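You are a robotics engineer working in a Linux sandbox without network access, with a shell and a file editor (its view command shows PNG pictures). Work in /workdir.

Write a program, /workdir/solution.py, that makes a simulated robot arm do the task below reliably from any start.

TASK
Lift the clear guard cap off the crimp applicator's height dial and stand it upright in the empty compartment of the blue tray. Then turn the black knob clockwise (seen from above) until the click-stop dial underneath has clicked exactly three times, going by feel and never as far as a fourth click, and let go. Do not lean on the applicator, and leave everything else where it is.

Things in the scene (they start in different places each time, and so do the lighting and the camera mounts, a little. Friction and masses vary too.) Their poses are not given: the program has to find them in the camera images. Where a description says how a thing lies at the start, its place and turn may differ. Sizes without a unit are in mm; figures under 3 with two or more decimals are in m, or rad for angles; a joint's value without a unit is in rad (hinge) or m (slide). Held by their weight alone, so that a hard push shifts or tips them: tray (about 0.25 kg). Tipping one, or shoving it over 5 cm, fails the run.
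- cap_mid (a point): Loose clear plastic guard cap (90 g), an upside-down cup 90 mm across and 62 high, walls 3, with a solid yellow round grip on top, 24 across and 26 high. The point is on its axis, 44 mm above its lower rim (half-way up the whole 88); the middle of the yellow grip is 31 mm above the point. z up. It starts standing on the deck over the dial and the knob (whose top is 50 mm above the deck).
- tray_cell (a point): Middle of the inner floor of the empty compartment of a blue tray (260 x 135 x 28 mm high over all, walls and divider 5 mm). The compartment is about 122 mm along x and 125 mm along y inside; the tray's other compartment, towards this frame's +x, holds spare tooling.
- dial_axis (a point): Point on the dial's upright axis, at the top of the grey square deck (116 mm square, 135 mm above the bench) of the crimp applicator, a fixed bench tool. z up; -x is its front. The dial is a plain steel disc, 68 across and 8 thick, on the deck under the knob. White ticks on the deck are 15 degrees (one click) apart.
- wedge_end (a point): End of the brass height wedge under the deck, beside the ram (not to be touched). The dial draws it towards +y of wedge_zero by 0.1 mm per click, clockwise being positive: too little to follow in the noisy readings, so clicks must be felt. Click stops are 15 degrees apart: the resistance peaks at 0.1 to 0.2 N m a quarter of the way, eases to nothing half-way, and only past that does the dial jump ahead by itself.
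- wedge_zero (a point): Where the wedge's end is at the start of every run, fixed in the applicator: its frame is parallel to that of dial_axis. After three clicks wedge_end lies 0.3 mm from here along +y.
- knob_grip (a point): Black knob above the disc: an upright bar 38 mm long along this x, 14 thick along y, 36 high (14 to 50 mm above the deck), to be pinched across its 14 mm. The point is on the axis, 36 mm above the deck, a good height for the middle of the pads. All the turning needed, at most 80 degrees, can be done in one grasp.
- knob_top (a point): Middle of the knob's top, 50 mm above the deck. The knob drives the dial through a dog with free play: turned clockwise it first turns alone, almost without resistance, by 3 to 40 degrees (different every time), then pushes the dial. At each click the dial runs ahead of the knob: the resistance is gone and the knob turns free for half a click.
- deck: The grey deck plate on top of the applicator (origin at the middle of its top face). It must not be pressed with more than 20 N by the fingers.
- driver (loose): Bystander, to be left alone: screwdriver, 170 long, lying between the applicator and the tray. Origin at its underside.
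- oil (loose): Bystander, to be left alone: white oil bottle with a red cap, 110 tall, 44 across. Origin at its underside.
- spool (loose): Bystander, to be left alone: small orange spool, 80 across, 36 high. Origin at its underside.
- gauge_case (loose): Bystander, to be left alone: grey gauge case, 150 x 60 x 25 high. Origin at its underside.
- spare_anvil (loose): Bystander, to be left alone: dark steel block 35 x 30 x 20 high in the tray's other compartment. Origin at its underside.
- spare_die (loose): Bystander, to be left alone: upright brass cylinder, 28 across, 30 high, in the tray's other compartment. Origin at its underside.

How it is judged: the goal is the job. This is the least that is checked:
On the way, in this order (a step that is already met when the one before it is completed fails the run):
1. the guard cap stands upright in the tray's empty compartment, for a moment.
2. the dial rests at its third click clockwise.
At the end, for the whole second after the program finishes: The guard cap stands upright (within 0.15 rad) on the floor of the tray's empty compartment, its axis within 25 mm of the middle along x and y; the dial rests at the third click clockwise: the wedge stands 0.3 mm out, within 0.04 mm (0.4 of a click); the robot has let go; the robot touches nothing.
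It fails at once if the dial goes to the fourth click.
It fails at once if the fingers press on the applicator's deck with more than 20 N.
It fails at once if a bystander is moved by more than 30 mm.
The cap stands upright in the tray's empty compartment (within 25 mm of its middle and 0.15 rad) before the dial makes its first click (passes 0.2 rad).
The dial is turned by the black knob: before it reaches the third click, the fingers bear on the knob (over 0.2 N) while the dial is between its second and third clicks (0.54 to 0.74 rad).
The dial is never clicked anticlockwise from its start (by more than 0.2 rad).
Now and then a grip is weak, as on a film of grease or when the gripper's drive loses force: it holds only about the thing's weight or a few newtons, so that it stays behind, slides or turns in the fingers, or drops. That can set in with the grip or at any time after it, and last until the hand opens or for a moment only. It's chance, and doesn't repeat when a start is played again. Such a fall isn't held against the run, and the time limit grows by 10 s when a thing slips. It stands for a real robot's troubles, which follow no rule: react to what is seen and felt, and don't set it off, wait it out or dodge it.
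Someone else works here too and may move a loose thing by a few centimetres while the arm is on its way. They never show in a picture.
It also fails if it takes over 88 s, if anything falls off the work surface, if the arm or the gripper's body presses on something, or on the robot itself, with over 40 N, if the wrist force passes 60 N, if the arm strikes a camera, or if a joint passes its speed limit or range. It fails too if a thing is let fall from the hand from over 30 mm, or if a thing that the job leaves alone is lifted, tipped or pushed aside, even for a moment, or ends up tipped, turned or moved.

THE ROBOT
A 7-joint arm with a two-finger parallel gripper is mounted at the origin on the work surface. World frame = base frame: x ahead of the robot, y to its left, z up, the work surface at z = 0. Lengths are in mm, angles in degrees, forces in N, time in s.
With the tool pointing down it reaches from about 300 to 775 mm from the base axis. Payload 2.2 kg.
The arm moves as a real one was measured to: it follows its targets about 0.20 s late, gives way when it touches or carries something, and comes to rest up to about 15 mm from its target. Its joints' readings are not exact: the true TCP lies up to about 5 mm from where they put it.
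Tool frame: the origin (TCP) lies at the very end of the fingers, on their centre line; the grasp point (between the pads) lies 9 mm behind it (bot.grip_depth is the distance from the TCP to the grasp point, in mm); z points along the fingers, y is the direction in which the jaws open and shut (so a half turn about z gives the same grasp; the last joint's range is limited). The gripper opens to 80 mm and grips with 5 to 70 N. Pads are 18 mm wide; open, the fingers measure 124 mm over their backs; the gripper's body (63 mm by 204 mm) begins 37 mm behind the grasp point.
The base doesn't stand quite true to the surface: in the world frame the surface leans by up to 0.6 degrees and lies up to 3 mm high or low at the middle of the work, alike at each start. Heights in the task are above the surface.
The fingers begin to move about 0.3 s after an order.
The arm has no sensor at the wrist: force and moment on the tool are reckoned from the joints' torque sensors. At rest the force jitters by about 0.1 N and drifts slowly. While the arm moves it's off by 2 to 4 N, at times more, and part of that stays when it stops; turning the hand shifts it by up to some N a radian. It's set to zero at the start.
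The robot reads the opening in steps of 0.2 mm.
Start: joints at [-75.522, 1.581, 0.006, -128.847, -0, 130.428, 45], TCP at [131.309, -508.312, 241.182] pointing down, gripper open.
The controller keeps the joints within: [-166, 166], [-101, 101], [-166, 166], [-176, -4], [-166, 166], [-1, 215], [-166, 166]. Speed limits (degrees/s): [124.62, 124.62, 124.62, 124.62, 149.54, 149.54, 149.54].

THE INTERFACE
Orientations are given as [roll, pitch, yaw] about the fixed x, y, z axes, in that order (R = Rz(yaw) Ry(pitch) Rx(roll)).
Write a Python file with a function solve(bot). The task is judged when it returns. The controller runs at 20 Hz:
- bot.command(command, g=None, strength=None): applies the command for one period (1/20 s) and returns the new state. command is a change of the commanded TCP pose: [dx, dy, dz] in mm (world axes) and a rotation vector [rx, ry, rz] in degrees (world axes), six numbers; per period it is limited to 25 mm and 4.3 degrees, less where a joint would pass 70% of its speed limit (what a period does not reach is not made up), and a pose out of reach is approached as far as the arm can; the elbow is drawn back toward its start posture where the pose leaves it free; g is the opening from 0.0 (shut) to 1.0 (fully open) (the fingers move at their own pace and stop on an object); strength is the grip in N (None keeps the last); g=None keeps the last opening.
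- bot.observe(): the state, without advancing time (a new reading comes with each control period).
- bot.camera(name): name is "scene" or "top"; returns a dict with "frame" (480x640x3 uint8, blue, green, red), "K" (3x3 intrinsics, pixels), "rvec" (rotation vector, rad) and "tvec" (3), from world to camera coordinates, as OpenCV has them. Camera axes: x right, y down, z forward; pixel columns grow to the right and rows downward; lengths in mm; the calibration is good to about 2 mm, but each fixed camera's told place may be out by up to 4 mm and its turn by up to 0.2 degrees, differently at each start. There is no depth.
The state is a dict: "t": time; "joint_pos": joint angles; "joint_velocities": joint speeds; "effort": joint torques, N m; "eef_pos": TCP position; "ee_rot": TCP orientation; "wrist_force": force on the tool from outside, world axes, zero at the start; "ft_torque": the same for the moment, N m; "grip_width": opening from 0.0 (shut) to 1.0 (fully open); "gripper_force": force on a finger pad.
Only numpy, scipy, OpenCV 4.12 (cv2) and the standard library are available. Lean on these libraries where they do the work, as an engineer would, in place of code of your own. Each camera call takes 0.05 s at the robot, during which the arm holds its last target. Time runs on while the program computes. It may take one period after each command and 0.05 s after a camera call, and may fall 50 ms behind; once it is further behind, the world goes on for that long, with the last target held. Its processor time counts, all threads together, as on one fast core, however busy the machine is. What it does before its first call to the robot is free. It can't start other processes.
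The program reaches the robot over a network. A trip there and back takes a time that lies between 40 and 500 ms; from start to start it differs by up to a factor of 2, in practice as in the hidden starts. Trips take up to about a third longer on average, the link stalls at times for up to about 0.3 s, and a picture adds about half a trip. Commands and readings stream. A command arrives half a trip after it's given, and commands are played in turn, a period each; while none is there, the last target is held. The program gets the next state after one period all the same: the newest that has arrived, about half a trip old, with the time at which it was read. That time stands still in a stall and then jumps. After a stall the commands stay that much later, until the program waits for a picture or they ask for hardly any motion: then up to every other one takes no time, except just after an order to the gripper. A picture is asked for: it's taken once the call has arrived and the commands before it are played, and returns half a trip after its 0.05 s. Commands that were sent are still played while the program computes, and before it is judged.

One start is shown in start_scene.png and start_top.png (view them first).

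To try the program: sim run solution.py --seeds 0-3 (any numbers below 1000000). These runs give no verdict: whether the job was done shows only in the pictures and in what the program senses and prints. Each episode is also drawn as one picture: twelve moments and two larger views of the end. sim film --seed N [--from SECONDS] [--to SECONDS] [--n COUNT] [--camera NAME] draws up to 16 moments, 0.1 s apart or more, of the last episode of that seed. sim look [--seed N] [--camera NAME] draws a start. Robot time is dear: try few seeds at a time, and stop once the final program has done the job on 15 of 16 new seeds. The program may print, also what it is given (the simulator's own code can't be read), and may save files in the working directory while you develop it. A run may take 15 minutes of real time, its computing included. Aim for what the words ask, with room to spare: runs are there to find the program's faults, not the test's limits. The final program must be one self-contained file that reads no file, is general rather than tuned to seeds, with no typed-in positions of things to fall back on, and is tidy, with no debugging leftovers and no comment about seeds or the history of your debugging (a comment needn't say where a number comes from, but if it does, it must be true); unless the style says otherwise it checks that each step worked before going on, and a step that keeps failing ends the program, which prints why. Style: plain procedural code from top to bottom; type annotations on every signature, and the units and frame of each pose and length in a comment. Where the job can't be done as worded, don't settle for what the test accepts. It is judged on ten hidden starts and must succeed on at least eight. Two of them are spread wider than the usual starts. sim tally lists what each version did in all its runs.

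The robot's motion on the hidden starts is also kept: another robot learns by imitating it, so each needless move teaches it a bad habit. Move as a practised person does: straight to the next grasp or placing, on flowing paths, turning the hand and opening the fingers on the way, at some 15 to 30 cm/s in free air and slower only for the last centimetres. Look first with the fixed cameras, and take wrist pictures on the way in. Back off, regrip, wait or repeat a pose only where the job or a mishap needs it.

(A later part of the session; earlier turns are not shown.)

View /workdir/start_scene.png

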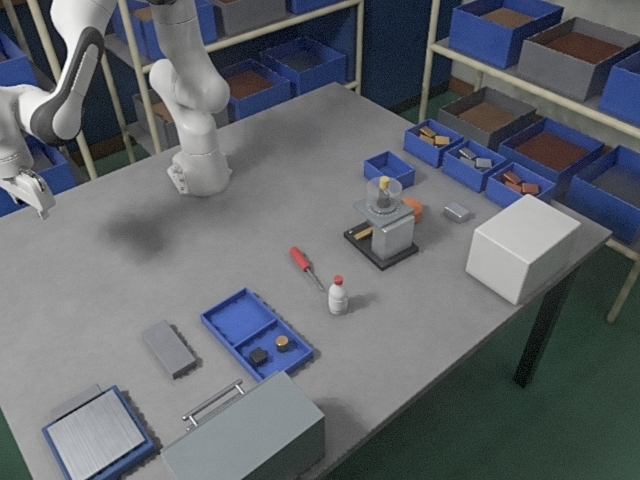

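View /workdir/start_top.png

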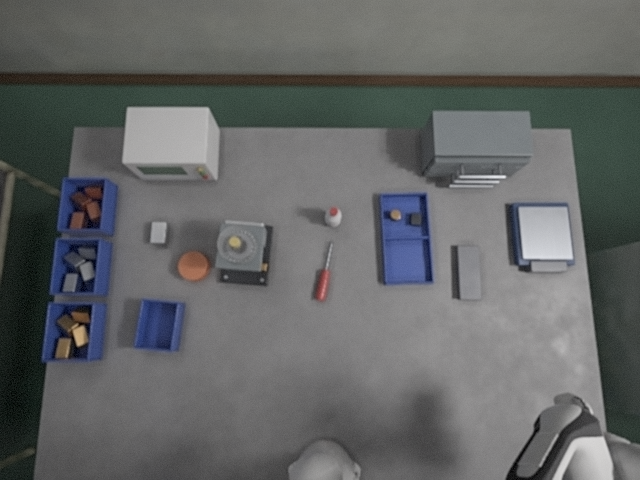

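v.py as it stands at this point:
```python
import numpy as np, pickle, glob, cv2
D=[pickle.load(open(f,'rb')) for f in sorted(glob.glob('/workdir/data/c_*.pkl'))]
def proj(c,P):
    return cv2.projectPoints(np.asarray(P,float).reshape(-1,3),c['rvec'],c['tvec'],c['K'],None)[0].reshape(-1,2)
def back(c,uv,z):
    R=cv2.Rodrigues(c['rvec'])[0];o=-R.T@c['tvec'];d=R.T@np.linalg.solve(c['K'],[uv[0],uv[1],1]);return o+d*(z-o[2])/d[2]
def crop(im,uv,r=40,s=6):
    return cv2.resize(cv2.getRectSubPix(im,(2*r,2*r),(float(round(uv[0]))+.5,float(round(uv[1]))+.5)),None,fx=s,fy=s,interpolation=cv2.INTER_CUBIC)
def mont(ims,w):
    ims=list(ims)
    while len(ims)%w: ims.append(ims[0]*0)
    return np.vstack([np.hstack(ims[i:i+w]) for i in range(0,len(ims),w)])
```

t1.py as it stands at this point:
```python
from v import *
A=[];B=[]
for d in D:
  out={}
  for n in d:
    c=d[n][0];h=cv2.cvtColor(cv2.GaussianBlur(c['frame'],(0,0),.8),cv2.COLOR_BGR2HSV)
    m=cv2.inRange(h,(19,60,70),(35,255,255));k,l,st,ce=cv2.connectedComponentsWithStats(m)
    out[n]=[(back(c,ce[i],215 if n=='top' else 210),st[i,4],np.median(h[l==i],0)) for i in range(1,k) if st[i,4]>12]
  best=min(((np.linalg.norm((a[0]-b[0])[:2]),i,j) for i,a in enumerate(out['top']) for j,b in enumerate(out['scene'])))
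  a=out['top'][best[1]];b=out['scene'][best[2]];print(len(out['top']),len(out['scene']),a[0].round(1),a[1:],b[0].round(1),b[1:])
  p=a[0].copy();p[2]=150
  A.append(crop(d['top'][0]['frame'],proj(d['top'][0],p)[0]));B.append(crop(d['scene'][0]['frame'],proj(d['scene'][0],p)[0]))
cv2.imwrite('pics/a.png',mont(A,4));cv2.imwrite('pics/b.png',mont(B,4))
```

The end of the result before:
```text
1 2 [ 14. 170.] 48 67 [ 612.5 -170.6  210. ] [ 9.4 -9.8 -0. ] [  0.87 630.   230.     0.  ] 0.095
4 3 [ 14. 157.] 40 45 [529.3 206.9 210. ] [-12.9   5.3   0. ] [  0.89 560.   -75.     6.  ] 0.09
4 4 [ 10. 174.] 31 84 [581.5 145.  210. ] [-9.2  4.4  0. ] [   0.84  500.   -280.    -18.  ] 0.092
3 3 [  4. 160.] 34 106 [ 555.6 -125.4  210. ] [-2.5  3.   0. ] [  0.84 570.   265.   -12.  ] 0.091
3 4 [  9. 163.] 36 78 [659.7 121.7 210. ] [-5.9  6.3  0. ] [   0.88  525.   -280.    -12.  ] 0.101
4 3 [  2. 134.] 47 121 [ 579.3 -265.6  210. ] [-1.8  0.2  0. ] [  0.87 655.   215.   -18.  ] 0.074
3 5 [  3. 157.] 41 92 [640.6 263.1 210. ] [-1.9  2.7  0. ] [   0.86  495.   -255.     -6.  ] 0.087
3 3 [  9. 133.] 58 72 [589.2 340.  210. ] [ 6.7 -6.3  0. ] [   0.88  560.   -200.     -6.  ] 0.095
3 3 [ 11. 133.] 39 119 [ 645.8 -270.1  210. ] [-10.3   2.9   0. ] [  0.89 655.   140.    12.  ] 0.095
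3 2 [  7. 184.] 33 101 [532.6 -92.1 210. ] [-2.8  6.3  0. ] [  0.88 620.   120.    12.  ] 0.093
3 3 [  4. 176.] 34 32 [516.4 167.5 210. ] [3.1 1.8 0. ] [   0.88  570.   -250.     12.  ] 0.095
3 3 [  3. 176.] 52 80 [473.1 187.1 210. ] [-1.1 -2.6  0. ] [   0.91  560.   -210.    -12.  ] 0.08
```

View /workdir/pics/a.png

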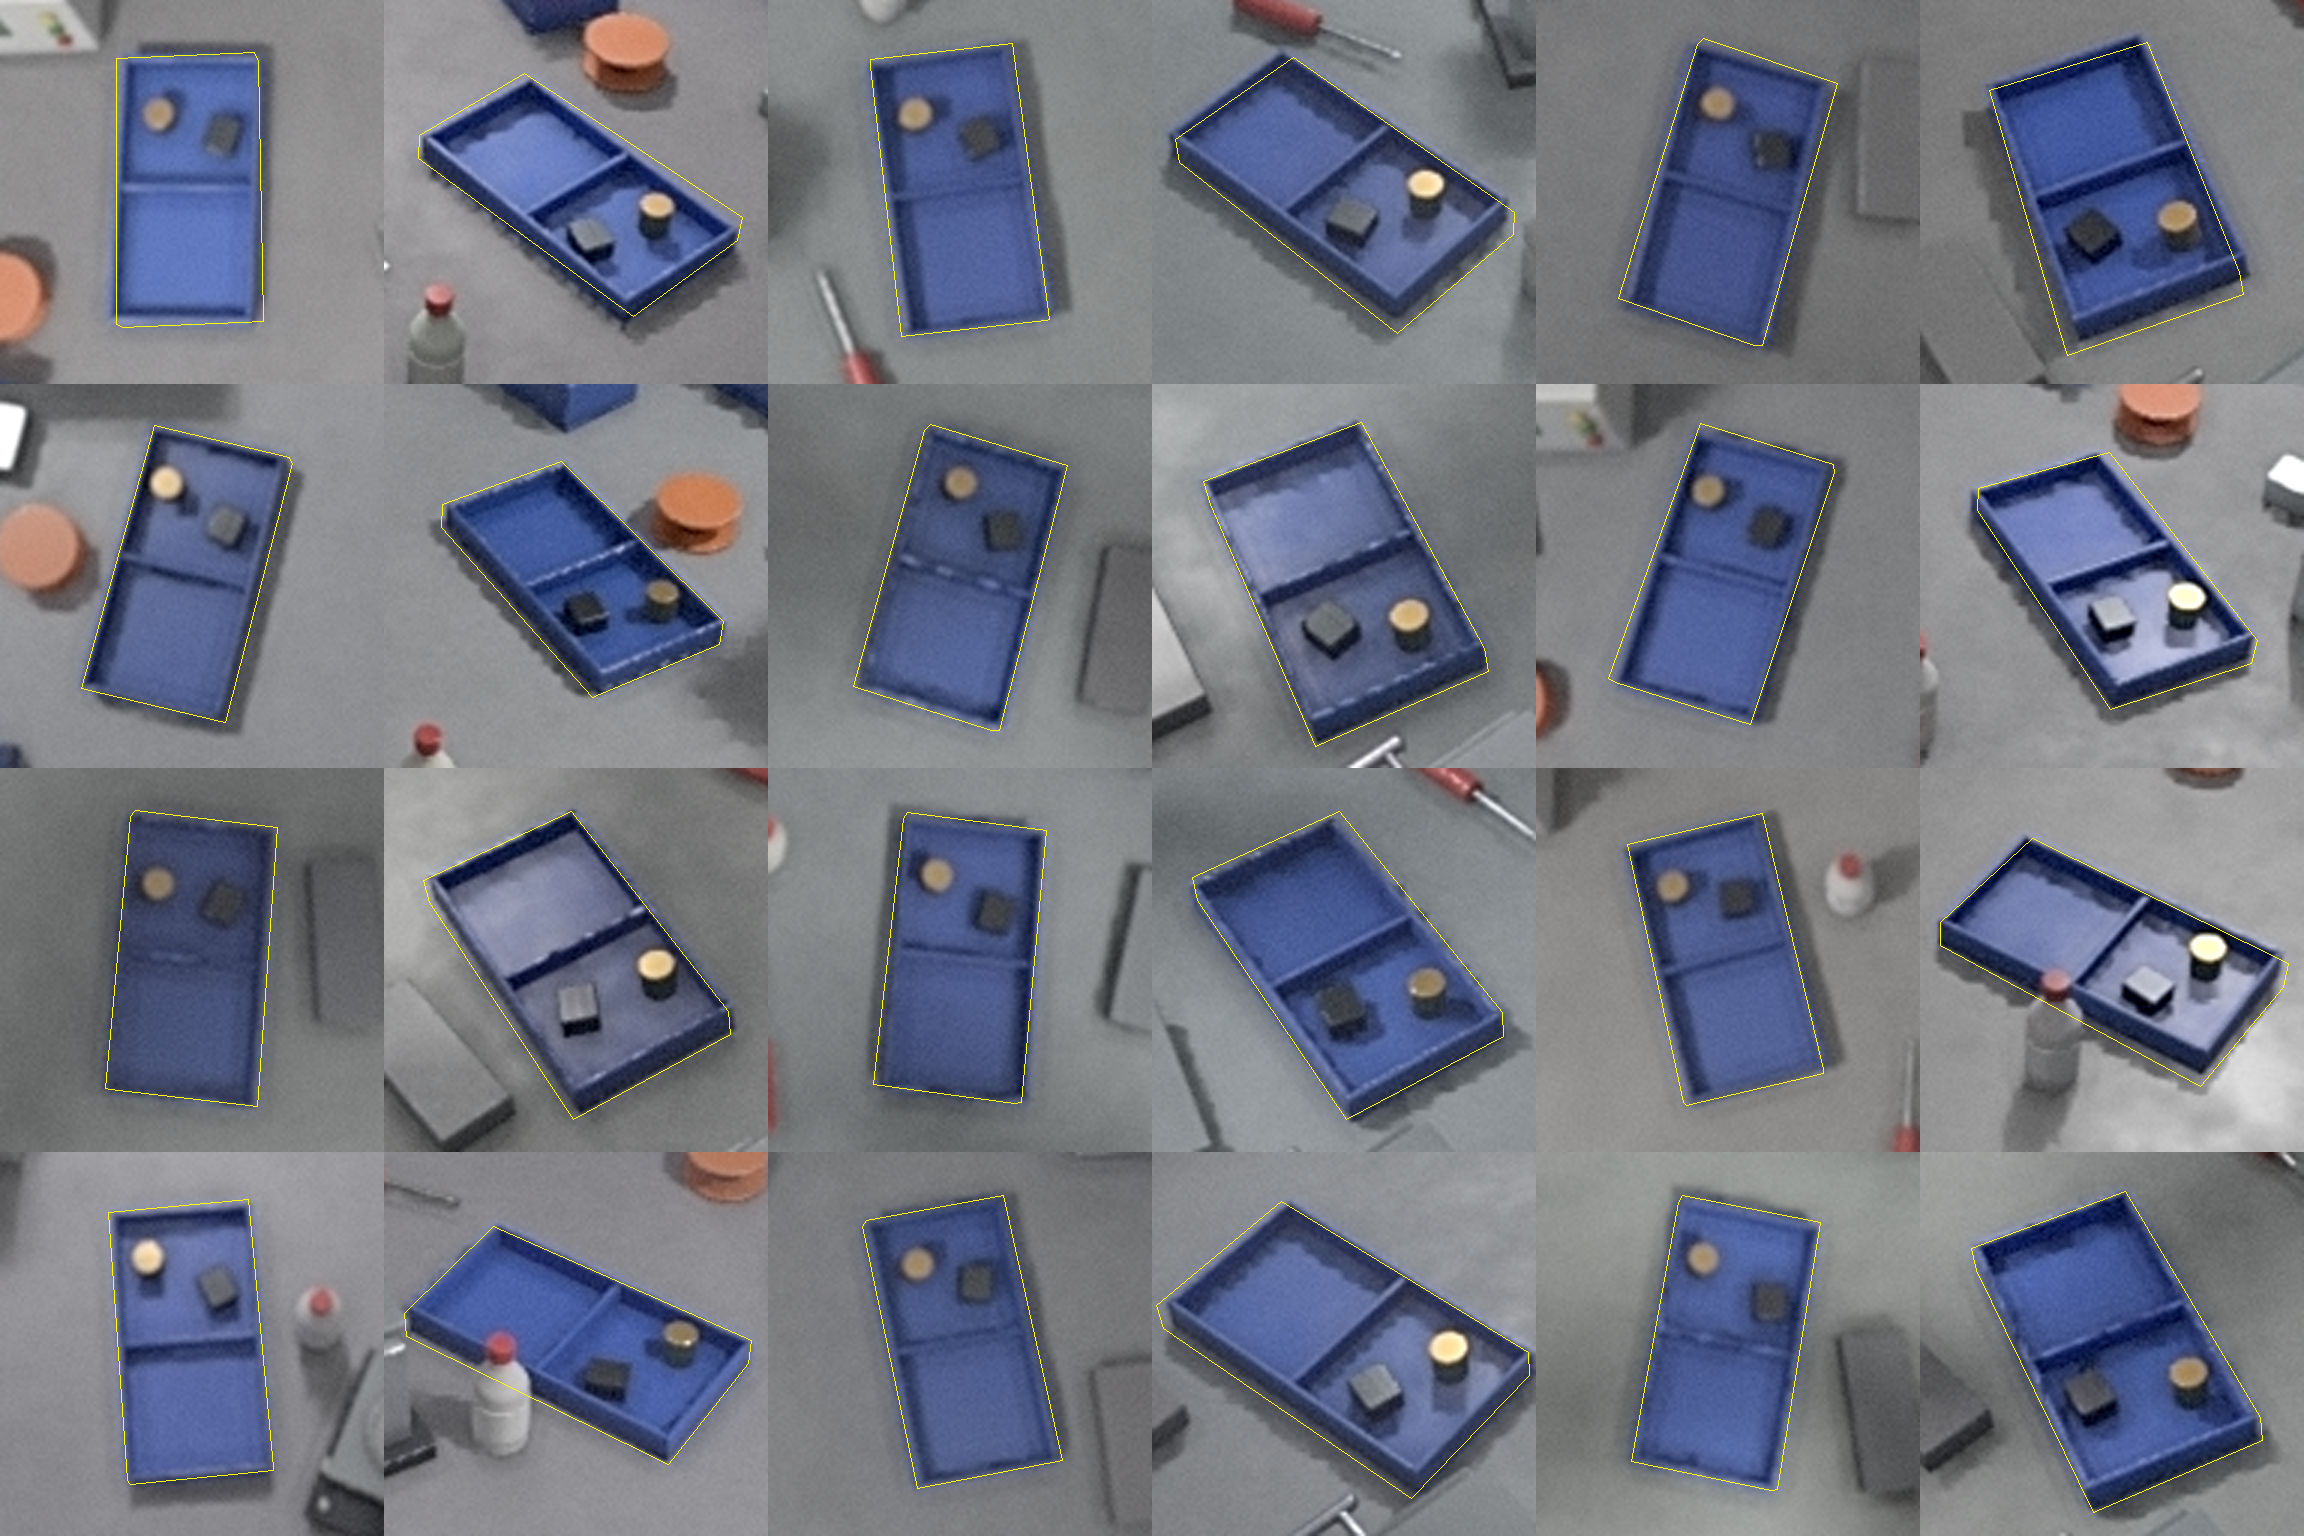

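```bash
cd /workdir; cat perc.py > e1.py; cat >> e1.py <<'E'
import pickle,time
def solve(bot):
    L=[];P=[]
    def pic(tag):
        v=[bot.camera('top'),bot.camera('scene')];P.append((tag,v,bot.observe()));return v
    t,s=pic('start')
    a,b=yellow_blobs(t),yellow_blobs(s)
    _,i,j=min((np.linalg.norm(back_project(t,p[0],210)-back_project(s,q[0],210)),i,j) for i,p in enumerate(a) for j,q in enumerate(b))
    G=.6*back_project(t,a[i][0],210)+.4*back_project(s,b[j][0],210)
    r=search_tray(t);C=place(r[1:],[-63.75,0,0])
    st=bot.observe();cmd=np.array([*st['eef_pos'],st['ee_rot'][2]])
    def step(n,g=None,f=None):
        d=n-cmd;cmd[:]=n;s=bot.command([*d[:3],0,0,d[3]],g,f);L.append((cmd.copy(),s));return s
    def mv(goal,T,g=None):
        a=cmd.copy();n=int(T*20)
        for k in range(1,n+1):
            u=k/n;step(a+(np.array(goal)-a)*u**3*(10-15*u+6*u*u),g)
    def hold(T,g=None,f=None):
        for k in range(int(T*20)): s=step(cmd.copy(),g,f)
        return s
    def fix(goal):
        s=hold(.8);e=np.array(goal)-[*s['eef_pos'],s['ee_rot'][2]];print('err',e.round(1),s['ee_rot'].round(2),s['joint_pos'].round(),s['wrist_force'].round(1));mv(cmd+e,.4);s=hold(.8);print('  ->',(np.array(goal)-[*s['eef_pos'],s['ee_rot'][2]]).round(1))
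    up=np.array([G[0],G[1],250,-40]);mv(up+[0,0,10,0],3.5);fix(up);pic('above')
    mv(cmd+[0,0,-47,0],.8);fix(up+[0,0,-47,0]);pic('at')
    s=hold(1.5,0,30);print('w',s['grip_width']*80,s['gripper_force']);pic('held')
    mv(cmd+[0,0,75,0],1);hold(.5);pic('lifted')
    up=np.array([C[0],C[1],278,-40]);mv(up,2.5);mv(cmd+[0,0,-150,0],1.2);fix(up+[0,0,-150,0]);pic('overtray')
    f0=bot.observe()['wrist_force'][2]
    for k in range(70):
        s=step(cmd+[0,0,-1,0])
        if s['wrist_force'][2]-f0>6:break
    print('down',s['eef_pos'],cmd)
    hold(1,1);pic('released');mv(cmd+[0,0,170,0],1.2);hold(.3);pic('up')
    mv(cmd+[0,0,0,-40],3);hold(.5)
    pickle.dump((L,P,G,C),open('/workdir/data/e1_%d.pkl'%time.time_ns(),'wb'))
E
sim run e1.py --seeds 0-2
```

```text
seed 0: ran (29.76 s, 0.07 s of it while the program computed)
  peaks (forces smoothed over 0.04 s; joint_speed as a share of its limit): {'wrist_N': 1.53, 'joint_speed': 0.34}
  printed:
    err [ 1.5  1.6 -6.5 -0.4] [-1.7964e+02 -3.0000e-02 -3.9620e+01] [  -3.    7.   25. -121.   -3.  127.  109.] [-4.9 -0.2 -0.7]
      -> [ 0.9  2.7 -1.1 -0.4]
    err [-1.7  1.2 -1.7 -0.3] [ 1.7877e+02  3.0000e-02 -3.9720e+01] [  13.   12.    9. -121.   -3.  132.  109.] [-4.1  0.2 -0.9]
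      -> [-1.2 -0.4 -1.   0. ]
    w 23.58857142857143 7.545464783906937
    err [2.2 0.  2.1 0.5] [178.79   0.52 -40.5 ] [  -3.   11.   -6. -137.    1.  147.   76.] [-4.7 -0.1 -0.8]
      -> [ 1.  -1.   1.6  0.3]
    down [493.56722629 -80.07567496  66.39267698] [498.83069137 -81.64854003  60.09782979 -39.50197368]
seed 1: ran (29.71 s, 0.07 s of it while the program computed)
  peaks (forces smoothed over 0.04 s; joint_speed as a share of its limit): {'wrist_N': 8.35, 'joint_speed': 0.23}
  printed:
    err [ 2.5  0.8 -7.2 -0.3] [179.8   -0.52 -39.66] [ -27.   19.   12. -103.   -5.  122.   72.] [ 1.1  3.7 -1.4]
      -> [ 1.9  0.1 -0.8  0.3]
    err [-1.6  0.5 -0.9  0.8] [178.88   0.57 -40.77] [ -20.   24.    4. -103.   -3.  126.   72.] [2.3 2.8 0.6]
      -> [-1.7  0.4 -0.6  0.2]
    w 23.22285714285714 29.993866682052612
    err [ 2.   1.5  4.3 -0.5] [179.21   0.98 -39.53] [  17.   26.    5. -113.   -2.  138.  108.] [ 1.   2.8 -0.2]
      -> [-0.3  1.6  2.8 -0.5]
    down [565.78633084 227.9377753   73.26877922] [568.29856828 231.46285799  62.2533817  -40.46824245]
seed 2: ran (29.73 s, 0.06 s of it while the program computed)
  peaks (forces smoothed over 0.04 s; joint_speed as a share of its limit): {'wrist_N': 3.23, 'joint_speed': 0.29}
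  printed:
    err [ 1.2  2.1 -6.1 -0.4] [-179.93   -0.45  -39.65] [  -7.   12.   22. -113.   -6.  125.  103.] [1.7 1.2 2. ]
      -> [ 1.5  1.1 -0.9  0.3]
    err [-0.9 -0.1 -1.8  0.8] [ 1.7869e+02 -3.0000e-02 -4.0810e+01] [   7.   17.    8. -114.   -4.  129.  103.] [-1.   0.5  0. ]
      -> [-1.1 -0.3 -1.2  0.2]
    w 23.22285714285714 29.947514603845775
    err [ 2.3 -1.5  4.   0.5] [179.11   1.05 -40.52] [ -22.   12.   -8. -135.    2.  146.   54.] [-0.4 -0.2 -1.7]
      -> [-0.6 -1.2  2.5  0.4]
    down [ 438.83782391 -257.83186799   76.1015309 ] [ 441.70843653 -261.84683965   70.97839326  -39.47848968]
seed 0 drawn, picture: /workdir/pics/film_15_0.png
seed 1 drawn, picture: /workdir/pics/film_15_1.png
seed 2 drawn, picture: /workdir/pics/film_15_2.png
3 run
```

View /workdir/pics/film_15_0.png

```bash
cd /workdir; cat >> v.py <<'E'
def load(p): return [pickle.load(open(f,'rb')) for f in sorted(glob.glob('/workdir/data/%s*.pkl'%p))]
def plot(x,rows,W=1800,H=200):
    out=[]
    for name,ys in rows:
        ys=np.array(ys,float).reshape(len(x),-1);im=np.full((H,W,3),255,np.uint8);lo,hi=np.nanmin(ys),np.nanmax(ys)+1e-9
        X=lambda v:60+(v-min(x))/(max(x)-min(x))*(W-70);Y=lambda v:H-15-(v-lo)/(hi-lo)*(H-25)
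        stp=1 if max(x)-min(x)<35 else 5
        for v in np.arange(np.ceil(min(x)/stp)*stp,max(x),stp): cv2.line(im,(int(X(v)),0),(int(X(v)),H),(230,)*3);cv2.putText(im,'%g'%v,(int(X(v)),H-2),0,.4,(0,0,0))
        for v in np.linspace(lo,hi,5): cv2.line(im,(60,int(Y(v))),(W,int(Y(v))),(230,)*3);cv2.putText(im,'%.3g'%v,(0,int(Y(v))+4),0,.4,(0,0,0))
        for k in range(ys.shape[1]): cv2.polylines(im,[np.c_[X(np.array(x)),Y(ys[:,k])].astype(np.int32)],False,[(0,0,220),(0,150,0),(220,0,0),(0,0,0),(200,0,200)][k%5],1,cv2.LINE_AA)
        cv2.putText(im,name,(70,14),0,.5,(0,0,0));out.append(im)
    return np.vstack(out)
E
cat > t3.py <<'E'
from v import *
E=load('e1');A=[];B=[]
for n,(L,P,G,C) in enumerate(E):
  print(G,C)
  for tag,v,s in P[1:]:
    A.append(crop(v[1]['frame'],proj(v[1],s['eef_pos'])[0],40,4))
    cv2.circle(A[-1],(160,160),2,(0,0,255))
  for tag,v,s in P[-3::2]:
    for c in v: B.append(crop(c['frame'],proj(c,[G[0],G[1],165])[0],25,8))
  t=[s['t'] for c,s in L];g=lambda k:np.array([s[k] for c,s in L]);c=np.array([c for c,s in L])
  cv2.imwrite('pics/p%d.png'%n,plot(t,[('pos',g('eef_pos')),('err',np.clip(c[:,:3]-g('eef_pos'),-15,15)),('rot',np.c_[g('ee_rot')[:,0]%360-180,g('ee_rot')[:,1],np.clip(c[:,3]-g('ee_rot')[:,2],-3,3)]),('F',g('wrist_force')),('T',g('ft_torque')),('Tz',np.c_[g('ft_torque')[:,2],g('effort')[:,6]]),('grip',np.c_[g('grip_width')*80,g('gripper_force')])]))
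cv2.imwrite('pics/a.png',mont(A,7));cv2.imwrite('pics/b.png',mont(B,4))
E
python3 t3.py
```

View /workdir/pics/a.png

View /workdir/pics/b.png

View /workdir/pics/p0.png

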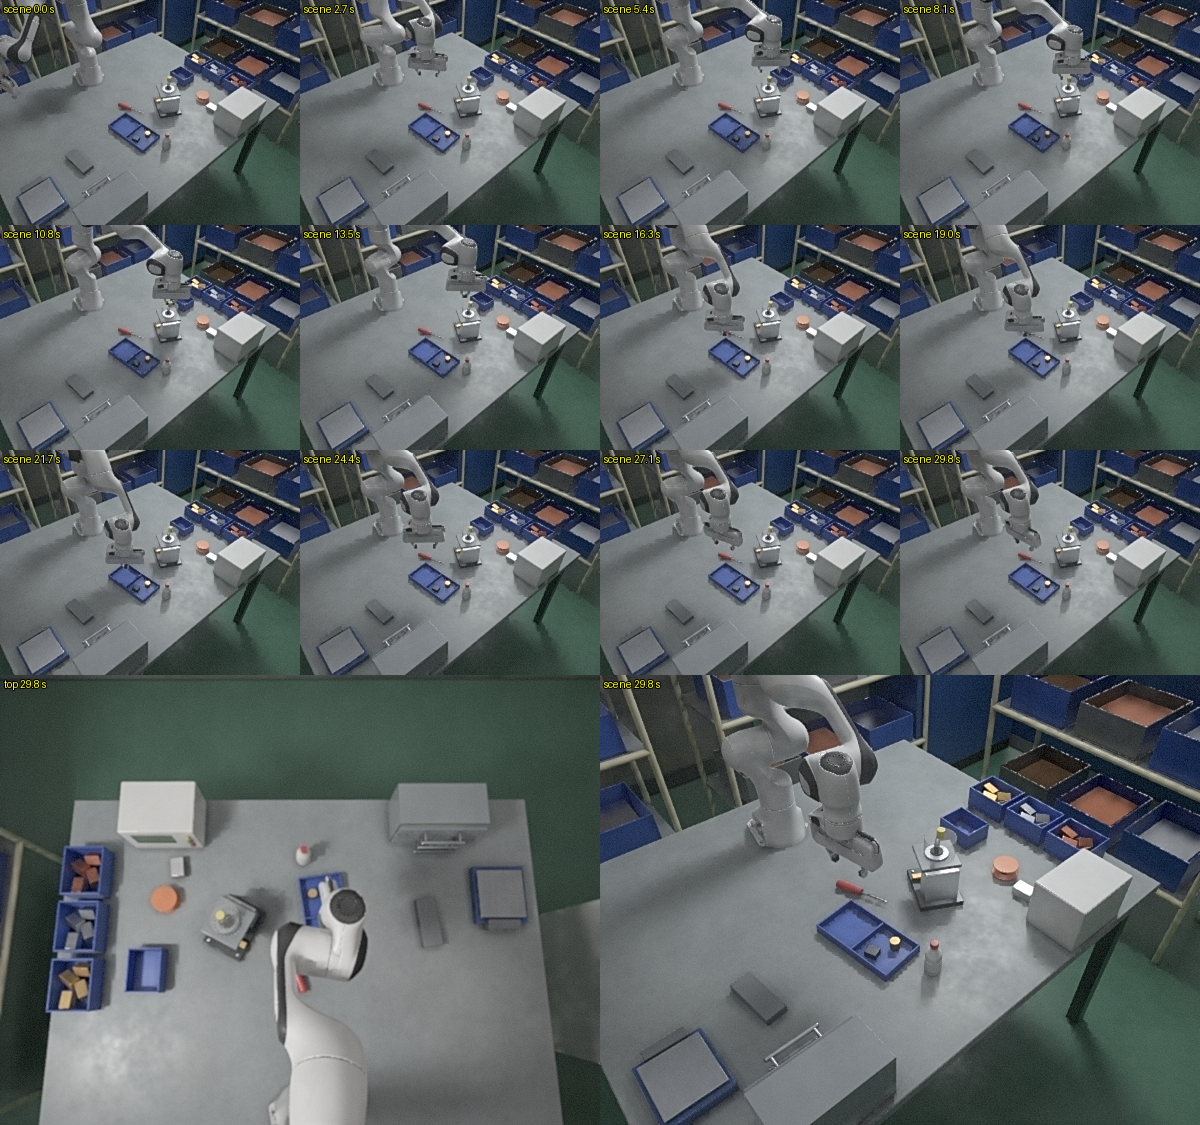

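```text
[577.86905368 147.44587482 210.        ] [ 439.37014709 -260.30016661    0.        ]
[ 616.29438456 -174.52811327  210.        ] [566.25 230.     0.  ]
[524.14172337 208.99753788 210.        ] [496.59922917 -81.66368953   0.        ]
```

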